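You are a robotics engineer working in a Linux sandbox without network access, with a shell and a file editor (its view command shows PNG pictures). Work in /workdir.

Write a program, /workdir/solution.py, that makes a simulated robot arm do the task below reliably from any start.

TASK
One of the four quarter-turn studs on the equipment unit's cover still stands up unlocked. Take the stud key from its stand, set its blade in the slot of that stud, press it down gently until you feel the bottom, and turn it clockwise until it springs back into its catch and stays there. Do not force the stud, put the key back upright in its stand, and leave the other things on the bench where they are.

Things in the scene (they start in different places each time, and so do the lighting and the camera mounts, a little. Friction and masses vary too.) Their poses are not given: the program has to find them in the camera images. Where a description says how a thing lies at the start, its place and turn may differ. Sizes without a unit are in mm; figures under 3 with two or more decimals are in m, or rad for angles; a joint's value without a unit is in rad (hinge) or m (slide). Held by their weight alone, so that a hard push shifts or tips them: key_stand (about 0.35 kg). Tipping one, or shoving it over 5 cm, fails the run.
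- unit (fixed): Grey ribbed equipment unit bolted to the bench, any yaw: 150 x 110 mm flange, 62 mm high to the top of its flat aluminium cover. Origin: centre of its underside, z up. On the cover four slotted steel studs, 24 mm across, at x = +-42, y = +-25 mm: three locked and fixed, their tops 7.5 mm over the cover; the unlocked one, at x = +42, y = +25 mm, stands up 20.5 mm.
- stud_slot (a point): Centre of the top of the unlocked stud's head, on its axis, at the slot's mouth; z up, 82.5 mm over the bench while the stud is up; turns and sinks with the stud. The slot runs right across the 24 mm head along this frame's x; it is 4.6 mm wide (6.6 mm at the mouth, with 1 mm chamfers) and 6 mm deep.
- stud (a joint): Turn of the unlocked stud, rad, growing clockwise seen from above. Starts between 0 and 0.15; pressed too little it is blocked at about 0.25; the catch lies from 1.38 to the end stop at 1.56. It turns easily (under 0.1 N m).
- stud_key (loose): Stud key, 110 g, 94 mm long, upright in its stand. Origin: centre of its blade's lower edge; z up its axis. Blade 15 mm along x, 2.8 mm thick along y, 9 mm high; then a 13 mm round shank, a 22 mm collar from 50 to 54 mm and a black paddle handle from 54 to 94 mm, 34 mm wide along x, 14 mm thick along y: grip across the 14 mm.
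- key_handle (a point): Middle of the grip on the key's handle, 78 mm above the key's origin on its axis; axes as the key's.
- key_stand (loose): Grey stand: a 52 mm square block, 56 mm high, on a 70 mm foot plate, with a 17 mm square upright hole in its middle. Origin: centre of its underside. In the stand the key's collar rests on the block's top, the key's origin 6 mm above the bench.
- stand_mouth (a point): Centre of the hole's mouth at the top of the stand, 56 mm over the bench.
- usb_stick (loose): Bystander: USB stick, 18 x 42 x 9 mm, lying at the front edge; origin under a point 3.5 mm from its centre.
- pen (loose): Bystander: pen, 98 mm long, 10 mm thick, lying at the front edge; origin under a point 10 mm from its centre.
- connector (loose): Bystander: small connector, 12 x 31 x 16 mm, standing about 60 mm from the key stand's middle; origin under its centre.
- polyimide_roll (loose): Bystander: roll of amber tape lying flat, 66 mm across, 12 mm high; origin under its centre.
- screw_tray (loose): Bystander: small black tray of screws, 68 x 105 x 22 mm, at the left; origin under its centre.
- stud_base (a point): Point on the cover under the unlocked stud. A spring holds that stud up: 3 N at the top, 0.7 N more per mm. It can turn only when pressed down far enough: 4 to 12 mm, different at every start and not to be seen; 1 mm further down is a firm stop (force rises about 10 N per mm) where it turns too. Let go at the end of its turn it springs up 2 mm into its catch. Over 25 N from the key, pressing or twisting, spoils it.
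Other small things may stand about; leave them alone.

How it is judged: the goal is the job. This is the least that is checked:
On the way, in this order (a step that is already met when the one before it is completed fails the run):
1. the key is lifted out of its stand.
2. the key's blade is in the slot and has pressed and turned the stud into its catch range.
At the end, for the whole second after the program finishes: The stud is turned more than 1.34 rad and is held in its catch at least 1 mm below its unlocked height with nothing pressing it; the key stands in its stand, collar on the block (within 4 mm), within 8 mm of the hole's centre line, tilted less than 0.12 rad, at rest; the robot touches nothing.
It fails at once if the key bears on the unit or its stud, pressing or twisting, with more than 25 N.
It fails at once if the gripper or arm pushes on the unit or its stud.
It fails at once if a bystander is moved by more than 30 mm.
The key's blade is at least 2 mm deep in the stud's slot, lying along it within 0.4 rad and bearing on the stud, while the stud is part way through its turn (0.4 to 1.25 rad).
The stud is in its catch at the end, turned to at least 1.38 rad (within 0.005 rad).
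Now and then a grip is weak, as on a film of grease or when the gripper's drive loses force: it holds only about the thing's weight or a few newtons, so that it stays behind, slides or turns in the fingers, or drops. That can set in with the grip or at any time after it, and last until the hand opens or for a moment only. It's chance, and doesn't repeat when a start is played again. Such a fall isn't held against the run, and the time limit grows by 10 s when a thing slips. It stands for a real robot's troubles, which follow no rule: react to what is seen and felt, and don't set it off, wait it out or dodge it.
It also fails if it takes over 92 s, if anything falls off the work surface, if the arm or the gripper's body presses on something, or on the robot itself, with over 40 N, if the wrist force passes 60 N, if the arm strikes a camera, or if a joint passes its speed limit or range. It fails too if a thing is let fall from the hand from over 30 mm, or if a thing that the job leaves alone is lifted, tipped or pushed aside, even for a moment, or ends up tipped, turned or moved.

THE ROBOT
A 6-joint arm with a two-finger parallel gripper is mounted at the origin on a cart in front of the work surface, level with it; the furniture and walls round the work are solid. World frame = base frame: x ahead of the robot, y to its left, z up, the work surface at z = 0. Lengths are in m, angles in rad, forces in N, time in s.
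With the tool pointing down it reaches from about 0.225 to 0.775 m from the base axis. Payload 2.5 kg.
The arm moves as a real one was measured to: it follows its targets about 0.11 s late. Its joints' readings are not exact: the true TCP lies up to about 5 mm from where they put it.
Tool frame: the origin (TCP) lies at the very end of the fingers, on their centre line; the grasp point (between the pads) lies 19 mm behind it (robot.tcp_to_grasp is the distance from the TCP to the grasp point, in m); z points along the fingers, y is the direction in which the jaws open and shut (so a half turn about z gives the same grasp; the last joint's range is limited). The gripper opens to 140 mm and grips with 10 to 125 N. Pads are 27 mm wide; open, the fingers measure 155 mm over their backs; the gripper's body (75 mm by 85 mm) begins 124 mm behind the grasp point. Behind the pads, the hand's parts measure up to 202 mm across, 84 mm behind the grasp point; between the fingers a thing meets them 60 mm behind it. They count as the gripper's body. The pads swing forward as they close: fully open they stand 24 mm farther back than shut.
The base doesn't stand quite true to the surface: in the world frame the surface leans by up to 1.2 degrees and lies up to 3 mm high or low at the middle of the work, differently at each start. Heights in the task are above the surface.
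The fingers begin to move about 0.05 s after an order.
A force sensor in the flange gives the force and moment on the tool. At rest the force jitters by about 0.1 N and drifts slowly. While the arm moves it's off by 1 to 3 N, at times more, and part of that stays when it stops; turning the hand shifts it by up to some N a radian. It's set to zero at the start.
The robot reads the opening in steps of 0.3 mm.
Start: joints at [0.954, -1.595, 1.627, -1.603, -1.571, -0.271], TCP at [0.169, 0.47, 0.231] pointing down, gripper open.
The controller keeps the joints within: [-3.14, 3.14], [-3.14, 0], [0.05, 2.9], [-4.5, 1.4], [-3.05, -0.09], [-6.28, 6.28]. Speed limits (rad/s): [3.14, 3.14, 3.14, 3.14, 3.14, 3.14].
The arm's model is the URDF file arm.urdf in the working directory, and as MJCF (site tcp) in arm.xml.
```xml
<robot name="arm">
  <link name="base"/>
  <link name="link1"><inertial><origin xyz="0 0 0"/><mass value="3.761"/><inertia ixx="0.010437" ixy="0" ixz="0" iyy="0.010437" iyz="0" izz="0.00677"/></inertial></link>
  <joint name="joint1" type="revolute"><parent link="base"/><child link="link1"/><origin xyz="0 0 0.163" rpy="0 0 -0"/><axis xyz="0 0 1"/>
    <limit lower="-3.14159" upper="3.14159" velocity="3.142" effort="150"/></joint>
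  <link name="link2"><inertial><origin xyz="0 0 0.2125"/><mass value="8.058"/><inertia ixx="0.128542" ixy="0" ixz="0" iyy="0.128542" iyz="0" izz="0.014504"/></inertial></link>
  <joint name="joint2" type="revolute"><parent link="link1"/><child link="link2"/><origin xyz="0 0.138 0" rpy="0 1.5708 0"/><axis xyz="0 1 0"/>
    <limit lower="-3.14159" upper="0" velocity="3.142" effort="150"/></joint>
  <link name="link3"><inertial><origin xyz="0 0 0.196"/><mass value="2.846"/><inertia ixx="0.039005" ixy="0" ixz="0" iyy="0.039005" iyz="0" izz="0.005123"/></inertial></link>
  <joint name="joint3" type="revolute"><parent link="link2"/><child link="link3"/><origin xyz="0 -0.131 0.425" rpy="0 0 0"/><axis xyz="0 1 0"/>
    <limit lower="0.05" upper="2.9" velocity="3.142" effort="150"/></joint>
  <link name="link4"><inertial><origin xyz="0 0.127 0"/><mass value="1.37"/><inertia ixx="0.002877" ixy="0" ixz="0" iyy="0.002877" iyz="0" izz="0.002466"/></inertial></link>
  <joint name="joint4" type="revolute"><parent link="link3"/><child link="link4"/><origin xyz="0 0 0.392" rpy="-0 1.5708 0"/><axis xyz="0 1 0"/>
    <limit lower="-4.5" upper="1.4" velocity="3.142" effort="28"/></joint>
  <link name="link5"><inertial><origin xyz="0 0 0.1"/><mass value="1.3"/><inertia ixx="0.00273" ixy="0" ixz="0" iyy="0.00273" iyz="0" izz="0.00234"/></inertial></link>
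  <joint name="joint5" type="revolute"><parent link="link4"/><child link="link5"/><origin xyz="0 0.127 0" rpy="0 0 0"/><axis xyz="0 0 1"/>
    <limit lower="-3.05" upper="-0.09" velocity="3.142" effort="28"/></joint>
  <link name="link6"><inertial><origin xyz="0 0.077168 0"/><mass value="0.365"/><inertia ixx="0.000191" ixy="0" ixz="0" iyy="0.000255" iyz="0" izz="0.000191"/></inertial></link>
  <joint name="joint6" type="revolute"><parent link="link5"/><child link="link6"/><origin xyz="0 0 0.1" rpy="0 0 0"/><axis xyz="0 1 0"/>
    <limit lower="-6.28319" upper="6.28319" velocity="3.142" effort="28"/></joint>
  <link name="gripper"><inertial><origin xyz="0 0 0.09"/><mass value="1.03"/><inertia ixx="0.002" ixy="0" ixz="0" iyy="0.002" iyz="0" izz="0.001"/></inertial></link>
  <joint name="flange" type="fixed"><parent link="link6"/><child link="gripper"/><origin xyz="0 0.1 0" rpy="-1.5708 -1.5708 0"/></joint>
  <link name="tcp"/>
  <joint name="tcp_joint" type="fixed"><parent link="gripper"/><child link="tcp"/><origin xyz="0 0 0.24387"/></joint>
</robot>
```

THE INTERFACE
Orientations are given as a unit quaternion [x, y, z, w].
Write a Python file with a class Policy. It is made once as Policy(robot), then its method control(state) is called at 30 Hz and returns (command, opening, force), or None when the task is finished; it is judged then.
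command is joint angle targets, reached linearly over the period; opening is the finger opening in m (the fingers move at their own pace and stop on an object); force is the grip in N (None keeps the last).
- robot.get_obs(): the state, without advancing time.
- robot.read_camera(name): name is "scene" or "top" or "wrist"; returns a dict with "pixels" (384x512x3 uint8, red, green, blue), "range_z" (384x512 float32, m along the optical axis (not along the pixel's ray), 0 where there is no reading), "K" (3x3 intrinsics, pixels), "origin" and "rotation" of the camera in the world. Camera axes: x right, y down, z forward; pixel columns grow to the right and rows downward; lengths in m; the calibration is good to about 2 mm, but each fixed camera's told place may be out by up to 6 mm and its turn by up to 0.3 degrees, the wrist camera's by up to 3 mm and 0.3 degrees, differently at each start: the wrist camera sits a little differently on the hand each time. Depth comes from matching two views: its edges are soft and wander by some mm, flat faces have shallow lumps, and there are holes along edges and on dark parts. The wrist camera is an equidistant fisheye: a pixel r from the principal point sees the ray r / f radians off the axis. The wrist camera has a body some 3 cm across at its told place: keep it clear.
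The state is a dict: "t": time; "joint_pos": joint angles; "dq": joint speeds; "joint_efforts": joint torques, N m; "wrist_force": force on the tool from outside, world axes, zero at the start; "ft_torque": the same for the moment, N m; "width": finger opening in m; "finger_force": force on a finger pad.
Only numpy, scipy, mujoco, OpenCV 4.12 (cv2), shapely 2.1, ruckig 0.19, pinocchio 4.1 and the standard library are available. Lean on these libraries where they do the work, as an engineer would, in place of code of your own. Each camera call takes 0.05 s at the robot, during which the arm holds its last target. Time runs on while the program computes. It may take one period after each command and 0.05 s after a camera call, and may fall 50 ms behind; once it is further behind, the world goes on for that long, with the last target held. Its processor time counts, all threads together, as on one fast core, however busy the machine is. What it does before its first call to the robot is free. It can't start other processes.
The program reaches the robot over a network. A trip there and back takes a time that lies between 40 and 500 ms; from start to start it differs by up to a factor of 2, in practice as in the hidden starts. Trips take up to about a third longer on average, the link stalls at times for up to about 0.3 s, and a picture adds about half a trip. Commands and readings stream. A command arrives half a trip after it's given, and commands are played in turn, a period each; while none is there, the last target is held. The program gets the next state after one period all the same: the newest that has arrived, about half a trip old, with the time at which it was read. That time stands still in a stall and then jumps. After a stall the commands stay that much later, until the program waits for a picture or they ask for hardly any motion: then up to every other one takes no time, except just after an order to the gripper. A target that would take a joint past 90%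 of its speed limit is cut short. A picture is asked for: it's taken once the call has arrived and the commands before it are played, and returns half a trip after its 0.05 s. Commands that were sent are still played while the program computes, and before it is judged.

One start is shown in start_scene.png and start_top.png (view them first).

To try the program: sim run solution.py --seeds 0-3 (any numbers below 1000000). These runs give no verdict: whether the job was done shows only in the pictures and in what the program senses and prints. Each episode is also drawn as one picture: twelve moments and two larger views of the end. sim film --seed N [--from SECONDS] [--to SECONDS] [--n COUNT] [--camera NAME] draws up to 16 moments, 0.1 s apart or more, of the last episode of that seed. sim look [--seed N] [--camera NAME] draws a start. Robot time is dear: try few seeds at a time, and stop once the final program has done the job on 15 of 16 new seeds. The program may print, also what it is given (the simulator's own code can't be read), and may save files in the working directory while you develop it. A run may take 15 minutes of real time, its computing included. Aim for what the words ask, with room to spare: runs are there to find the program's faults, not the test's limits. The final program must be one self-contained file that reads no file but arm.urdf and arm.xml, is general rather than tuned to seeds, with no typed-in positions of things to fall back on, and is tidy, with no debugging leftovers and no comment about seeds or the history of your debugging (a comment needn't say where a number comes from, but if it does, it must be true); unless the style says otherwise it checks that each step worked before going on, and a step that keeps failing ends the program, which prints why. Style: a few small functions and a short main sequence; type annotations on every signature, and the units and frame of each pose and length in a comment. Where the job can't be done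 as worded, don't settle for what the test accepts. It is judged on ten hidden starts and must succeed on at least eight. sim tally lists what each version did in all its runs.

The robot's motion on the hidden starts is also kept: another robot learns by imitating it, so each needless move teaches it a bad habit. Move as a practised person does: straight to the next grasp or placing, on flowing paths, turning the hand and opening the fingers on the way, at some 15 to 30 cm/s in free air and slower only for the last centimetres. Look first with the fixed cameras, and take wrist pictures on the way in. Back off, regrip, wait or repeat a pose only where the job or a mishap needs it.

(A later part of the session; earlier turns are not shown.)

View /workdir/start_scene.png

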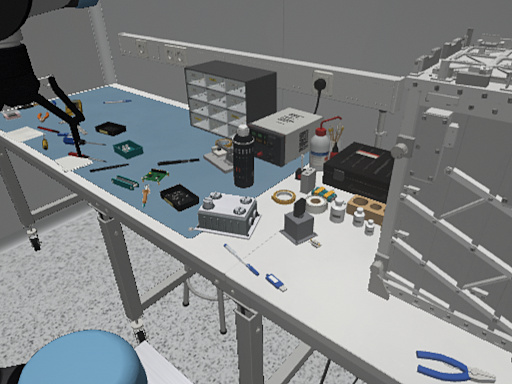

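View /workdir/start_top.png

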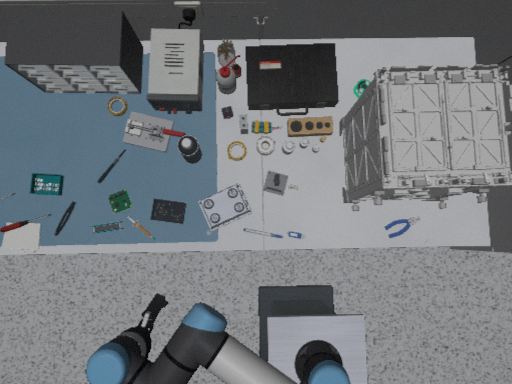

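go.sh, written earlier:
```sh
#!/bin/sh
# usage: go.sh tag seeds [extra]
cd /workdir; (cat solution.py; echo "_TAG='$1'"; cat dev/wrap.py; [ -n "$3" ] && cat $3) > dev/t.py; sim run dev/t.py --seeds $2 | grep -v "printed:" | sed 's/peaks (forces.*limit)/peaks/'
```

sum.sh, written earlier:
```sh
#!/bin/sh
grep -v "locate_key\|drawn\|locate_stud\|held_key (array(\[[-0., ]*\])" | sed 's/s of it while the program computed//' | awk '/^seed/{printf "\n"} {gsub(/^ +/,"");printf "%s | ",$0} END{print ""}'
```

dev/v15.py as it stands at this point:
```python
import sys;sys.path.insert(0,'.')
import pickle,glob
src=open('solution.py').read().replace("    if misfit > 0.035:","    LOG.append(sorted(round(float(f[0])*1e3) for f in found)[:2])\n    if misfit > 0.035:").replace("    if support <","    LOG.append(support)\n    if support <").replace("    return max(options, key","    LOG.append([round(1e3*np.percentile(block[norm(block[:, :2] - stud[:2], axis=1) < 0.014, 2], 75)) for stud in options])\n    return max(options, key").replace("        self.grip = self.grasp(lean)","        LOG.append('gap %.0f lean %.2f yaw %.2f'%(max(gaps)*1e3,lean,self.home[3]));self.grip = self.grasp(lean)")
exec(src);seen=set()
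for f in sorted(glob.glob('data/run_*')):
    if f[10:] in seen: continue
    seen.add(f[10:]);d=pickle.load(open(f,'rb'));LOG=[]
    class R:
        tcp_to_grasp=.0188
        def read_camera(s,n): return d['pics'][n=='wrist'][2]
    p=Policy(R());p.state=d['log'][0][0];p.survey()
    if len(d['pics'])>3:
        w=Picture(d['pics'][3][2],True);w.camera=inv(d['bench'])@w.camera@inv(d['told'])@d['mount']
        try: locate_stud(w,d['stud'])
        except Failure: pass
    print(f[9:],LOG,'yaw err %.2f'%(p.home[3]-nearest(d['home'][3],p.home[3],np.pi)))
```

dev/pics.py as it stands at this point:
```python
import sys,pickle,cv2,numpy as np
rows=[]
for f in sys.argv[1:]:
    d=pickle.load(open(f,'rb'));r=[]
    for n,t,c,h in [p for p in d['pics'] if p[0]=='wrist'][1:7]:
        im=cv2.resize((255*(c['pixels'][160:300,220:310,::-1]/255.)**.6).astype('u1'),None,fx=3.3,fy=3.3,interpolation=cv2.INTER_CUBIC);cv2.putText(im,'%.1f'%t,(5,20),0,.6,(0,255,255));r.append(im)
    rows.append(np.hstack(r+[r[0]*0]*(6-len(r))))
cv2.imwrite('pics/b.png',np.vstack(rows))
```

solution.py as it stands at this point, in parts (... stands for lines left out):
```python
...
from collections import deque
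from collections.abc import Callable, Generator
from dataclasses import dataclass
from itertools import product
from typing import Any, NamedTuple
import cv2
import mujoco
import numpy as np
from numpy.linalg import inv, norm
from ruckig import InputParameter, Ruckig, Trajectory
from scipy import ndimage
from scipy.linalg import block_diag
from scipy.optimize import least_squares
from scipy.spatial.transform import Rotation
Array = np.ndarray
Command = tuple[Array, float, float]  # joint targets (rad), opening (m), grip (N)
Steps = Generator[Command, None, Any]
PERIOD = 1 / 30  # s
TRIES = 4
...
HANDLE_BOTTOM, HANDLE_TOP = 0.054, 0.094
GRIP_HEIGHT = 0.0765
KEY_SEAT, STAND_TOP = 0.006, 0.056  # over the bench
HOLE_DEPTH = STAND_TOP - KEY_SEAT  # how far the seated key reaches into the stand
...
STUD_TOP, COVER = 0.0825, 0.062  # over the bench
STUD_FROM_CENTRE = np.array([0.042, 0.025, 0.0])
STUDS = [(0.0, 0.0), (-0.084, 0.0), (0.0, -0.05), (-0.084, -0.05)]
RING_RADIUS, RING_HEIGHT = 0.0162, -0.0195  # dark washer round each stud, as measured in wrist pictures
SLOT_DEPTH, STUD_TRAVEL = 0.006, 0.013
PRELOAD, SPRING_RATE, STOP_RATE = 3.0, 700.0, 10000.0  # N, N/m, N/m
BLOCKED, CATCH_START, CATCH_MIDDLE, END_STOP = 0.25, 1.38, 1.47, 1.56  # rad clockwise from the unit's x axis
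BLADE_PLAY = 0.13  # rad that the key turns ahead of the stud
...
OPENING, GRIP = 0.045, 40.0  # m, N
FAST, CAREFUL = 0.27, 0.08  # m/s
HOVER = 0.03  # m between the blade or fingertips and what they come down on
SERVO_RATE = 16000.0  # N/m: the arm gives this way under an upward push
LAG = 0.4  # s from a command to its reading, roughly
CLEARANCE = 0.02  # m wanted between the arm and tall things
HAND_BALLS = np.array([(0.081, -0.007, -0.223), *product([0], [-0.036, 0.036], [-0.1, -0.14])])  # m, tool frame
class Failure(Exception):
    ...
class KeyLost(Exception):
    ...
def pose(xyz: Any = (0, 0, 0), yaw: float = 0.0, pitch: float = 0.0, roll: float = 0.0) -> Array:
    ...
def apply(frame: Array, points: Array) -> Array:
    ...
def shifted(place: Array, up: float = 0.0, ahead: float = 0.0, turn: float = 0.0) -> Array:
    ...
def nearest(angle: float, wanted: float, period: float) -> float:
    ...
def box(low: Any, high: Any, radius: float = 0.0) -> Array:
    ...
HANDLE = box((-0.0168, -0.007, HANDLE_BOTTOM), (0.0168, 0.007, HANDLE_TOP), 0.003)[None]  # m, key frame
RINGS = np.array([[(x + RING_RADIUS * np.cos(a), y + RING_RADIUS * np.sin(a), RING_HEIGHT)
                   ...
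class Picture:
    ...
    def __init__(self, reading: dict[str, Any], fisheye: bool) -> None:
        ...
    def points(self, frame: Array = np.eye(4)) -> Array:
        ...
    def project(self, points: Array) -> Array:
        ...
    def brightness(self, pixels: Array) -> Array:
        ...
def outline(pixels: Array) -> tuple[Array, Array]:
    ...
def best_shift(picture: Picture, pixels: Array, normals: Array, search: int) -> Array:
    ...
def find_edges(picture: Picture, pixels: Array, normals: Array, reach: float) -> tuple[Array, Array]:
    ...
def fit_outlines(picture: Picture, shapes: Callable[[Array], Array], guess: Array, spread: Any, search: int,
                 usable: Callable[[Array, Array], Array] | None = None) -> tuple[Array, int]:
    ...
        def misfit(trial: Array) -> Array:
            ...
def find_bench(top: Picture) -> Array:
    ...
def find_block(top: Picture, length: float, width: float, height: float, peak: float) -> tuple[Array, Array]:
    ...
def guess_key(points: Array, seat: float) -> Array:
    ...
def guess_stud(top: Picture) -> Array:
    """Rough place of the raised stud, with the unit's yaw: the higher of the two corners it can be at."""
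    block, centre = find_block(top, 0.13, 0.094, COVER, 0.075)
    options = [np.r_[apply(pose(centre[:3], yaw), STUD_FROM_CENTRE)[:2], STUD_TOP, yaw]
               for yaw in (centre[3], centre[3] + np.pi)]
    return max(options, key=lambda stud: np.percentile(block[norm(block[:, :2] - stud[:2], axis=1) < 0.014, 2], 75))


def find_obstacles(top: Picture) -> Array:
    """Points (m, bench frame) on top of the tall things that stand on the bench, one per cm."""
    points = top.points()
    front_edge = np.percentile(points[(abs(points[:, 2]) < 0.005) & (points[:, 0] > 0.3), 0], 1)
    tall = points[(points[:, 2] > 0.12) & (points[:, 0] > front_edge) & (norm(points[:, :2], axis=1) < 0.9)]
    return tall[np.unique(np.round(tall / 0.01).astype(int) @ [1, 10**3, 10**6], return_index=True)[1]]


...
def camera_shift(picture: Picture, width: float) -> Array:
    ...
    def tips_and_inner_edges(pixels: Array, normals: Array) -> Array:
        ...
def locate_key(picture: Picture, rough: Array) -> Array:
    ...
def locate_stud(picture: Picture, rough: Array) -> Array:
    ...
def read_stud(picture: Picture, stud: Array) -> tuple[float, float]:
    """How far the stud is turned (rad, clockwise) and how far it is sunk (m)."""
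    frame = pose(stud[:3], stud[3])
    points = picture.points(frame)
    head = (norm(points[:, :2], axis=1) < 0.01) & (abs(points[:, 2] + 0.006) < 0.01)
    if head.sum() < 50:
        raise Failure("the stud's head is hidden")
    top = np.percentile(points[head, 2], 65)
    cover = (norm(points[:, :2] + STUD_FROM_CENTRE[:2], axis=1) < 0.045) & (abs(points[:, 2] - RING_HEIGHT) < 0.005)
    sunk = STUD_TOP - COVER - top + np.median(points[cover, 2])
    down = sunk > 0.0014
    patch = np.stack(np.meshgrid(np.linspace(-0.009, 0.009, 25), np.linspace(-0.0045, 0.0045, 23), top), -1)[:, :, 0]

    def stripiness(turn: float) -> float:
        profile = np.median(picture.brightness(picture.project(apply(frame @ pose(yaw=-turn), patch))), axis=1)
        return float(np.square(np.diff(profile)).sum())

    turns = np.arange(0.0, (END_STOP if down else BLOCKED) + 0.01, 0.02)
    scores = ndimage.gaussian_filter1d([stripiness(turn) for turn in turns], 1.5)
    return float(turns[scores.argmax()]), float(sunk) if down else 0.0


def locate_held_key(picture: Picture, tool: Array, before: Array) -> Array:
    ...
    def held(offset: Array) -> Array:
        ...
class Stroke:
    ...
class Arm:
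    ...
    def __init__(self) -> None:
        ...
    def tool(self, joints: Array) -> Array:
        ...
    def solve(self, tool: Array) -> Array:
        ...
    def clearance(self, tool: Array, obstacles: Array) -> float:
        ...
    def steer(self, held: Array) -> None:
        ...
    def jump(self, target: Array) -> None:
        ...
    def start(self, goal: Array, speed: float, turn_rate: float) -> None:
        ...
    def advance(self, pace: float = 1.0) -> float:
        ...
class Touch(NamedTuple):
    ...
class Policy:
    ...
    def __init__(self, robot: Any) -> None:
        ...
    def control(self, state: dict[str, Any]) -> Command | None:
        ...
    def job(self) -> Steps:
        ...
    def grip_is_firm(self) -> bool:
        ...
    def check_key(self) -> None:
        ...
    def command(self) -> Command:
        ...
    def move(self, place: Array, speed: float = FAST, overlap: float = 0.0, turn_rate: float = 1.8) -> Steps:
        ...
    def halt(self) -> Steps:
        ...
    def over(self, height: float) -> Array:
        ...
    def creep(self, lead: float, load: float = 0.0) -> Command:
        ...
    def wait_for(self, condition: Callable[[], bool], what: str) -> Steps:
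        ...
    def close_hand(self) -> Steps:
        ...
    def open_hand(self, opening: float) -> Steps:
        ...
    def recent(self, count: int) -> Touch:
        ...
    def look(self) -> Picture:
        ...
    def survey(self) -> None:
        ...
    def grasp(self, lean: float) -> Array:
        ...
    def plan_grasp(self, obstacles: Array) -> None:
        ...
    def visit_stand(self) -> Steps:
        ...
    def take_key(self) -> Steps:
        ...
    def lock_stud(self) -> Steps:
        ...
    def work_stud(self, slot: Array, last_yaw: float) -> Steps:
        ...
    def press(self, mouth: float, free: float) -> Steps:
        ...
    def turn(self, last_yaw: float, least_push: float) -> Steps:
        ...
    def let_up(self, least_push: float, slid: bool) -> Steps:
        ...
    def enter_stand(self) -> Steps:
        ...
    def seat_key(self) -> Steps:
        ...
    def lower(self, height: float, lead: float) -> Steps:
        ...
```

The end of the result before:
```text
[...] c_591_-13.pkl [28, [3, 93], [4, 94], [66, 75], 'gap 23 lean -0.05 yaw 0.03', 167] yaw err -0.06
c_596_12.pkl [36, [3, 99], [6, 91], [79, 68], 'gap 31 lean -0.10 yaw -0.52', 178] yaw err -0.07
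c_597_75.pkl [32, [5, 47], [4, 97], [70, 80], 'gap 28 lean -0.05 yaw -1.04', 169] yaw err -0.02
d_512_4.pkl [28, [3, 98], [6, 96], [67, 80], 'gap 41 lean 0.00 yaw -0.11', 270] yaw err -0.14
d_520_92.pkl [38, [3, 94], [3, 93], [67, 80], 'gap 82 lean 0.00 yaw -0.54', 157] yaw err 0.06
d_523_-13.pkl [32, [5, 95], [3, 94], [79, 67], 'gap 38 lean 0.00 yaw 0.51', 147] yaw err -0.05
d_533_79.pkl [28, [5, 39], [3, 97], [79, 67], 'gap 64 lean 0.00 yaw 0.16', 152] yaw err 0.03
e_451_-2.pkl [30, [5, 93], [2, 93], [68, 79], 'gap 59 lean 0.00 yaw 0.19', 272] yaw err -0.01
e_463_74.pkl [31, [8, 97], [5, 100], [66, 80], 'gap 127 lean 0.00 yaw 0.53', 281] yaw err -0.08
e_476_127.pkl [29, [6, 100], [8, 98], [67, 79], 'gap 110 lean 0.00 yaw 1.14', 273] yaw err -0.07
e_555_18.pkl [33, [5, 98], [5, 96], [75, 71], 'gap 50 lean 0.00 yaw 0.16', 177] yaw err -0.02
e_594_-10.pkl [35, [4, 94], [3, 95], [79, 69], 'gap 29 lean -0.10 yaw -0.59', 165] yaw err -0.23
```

```bash
cd /workdir; python - <<'E'
exec(open('dev/ed.py').read())
between("    return max(options, key=lambda stud","\n\ndef find_obstacles",'''    peaks = [np.sort(block[norm(block[:, :2] - stud[:2], axis=1) < 0.022, 2])[-15:].mean() for stud in options]
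    return options[np.argmax(peaks)]
''')
rep('''    down = sunk > 0.0014
''','''    if sunk > STUD_TRAVEL - 0.0015:
        raise Failure("the stud under the key is one of the fixed ones")
    down = sunk > 0.0014
''')
save()
s=open('dev/v15.py').read()
i=s.index('.replace("    return max(options');j=s.index('.replace("        self.grip')
s=s[:i]+'.replace("    return options[np.argmax(peaks)]","    print(\'%.1f\'%(1e3*abs(peaks[0]-peaks[1])),end=\' \')\\n    return options[np.argmax(peaks)]")'+s[j:]
s=s.replace("    print(f[9:],LOG","    0 and print(f[9:],LOG");open('dev/v16.py','w').write(s)
E
python dev/v16.py
cat > dev/x4.py <<'E'
# faked weak finger force during the first lift (early) 
_ctl=Policy.control
def _c(s,st):
    if s.tag()=='take_key' and s.holding:
        s.n=getattr(s,'n',0)+1
        if s.n==_N: st=dict(st,finger_force=10.)
    return _ctl(s,st)
Policy.control=_c
E
(echo _N=6; cat dev/x4.py) > dev/x5.py; (echo _N=14; cat dev/x4.py) > dev/x6.py
dev/go.sh f 28 dev/x5.py | dev/sum.sh; dev/go.sh f 29 dev/x6.py | dev/sum.sh
```

```text
11.4 10.4 9.2 10.6 10.8 12.5 11.5 9.3 10.5 9.3 8.6 13.4 10.3 14.0 12.2 11.6 8.5 10.9 10.2 12.4 12.7 12.3 12.9 10.8 15.1 12.4 5.2 9.9 
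seed 28: ran (29.12 s, 0.3 ) | peaks: {'wrist_N': 16.88, 'joint_speed': 0.68} | data/run_f_583_231.pkl lean 0.00 yaw 0.35 | The grip is weak: setting the key down again. | 12.5 read_stud [0.06 0.  ] | The stud is locked and the key is back in its stand. | Fz peaks {'take_key': 12.4, 'wait_for': 7.3, 'lower': 5.7, 'press': 15.5, 'turn': 16.8, 'let_up': 7.2} | 1 run | 

seed 29: ran (33.63 s, 0.34 ) | peaks: {'wrist_N': 16.28, 'joint_speed': 0.56} | data/run_f_538_208.pkl lean 0.00 yaw 0.63 | The grip is weak: setting the key down again. | The key slipped out of the fingers. | The grip is weak: setting the key down again. | The grip is weak: setting the key down again. | The key slipped out of the fingers. | 17.2 read_stud [0. 0.] | The stud is locked and the key is back in its stand. | WEAK 19 (4.4833, 8.733211308717728, 'take_key/halt') (12.55, 2.7331485226750374, 'take_key/halt') 5.437426865100861 | Fz peaks {'take_key': 11.9, 'wait_for': 7.9, 'lower': 7.5, 'press': 16.4, 'turn': 16.4, 'let_up': 9.1} | 1 run |
```

View /workdir/pics/a.png

```bash
cd /workdir; rm pics/look_*; for s in $(seq 28 67); do sim look --seed $s --camera top; done | awk '{print $2}' > /tmp/l.txt; python -c "
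import cv2,numpy as np
ims=[cv2.imread(f.strip()) for f in open('/tmp/l.txt')]
ims=[i[100:270,160:385].copy() for i in ims]
for k,i in enumerate(ims): cv2.putText(i,str(28+k),(2,165),0,.5,(0,0,255))
cv2.imwrite('pics/b.png',np.vstack([np.hstack(ims[k:k+8]) for k in range(0,40,8)]))"; python -c "
import pickle,glob
for f in glob.glob('data/run_f*'): d=pickle.load(open(f,'rb'));print(d['home'],d['stud'])"
```

View /workdir/pics/b.png

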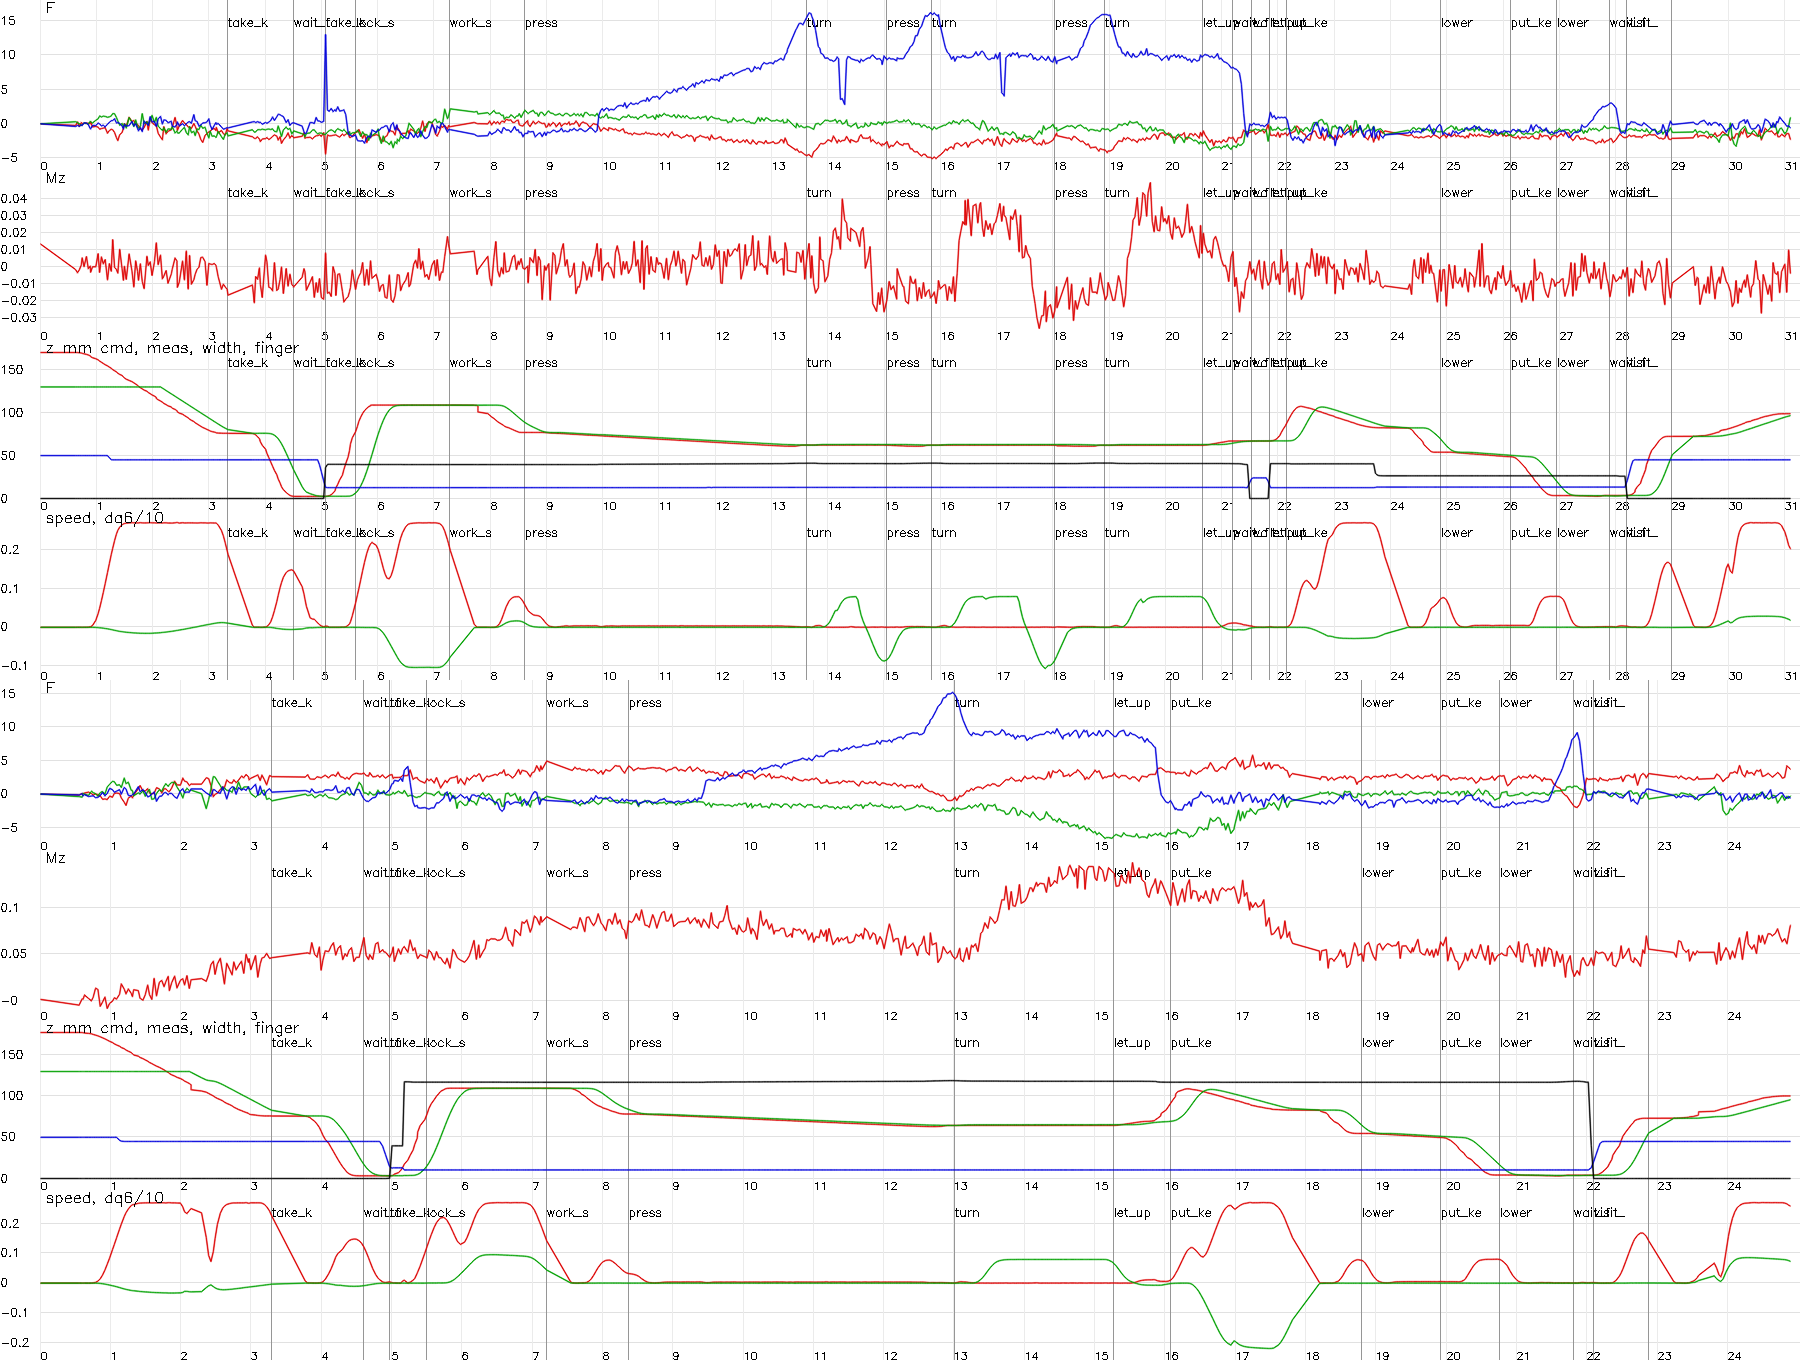

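```text
[0.58155362 0.22803119 0.00742917 0.38570732] [0.4740688  0.04006344 0.08338806 2.56496425]
[0.54046007 0.21072943 0.0106567  0.64222917] [0.48467595 0.02116201 0.08626259 4.82522282]
```

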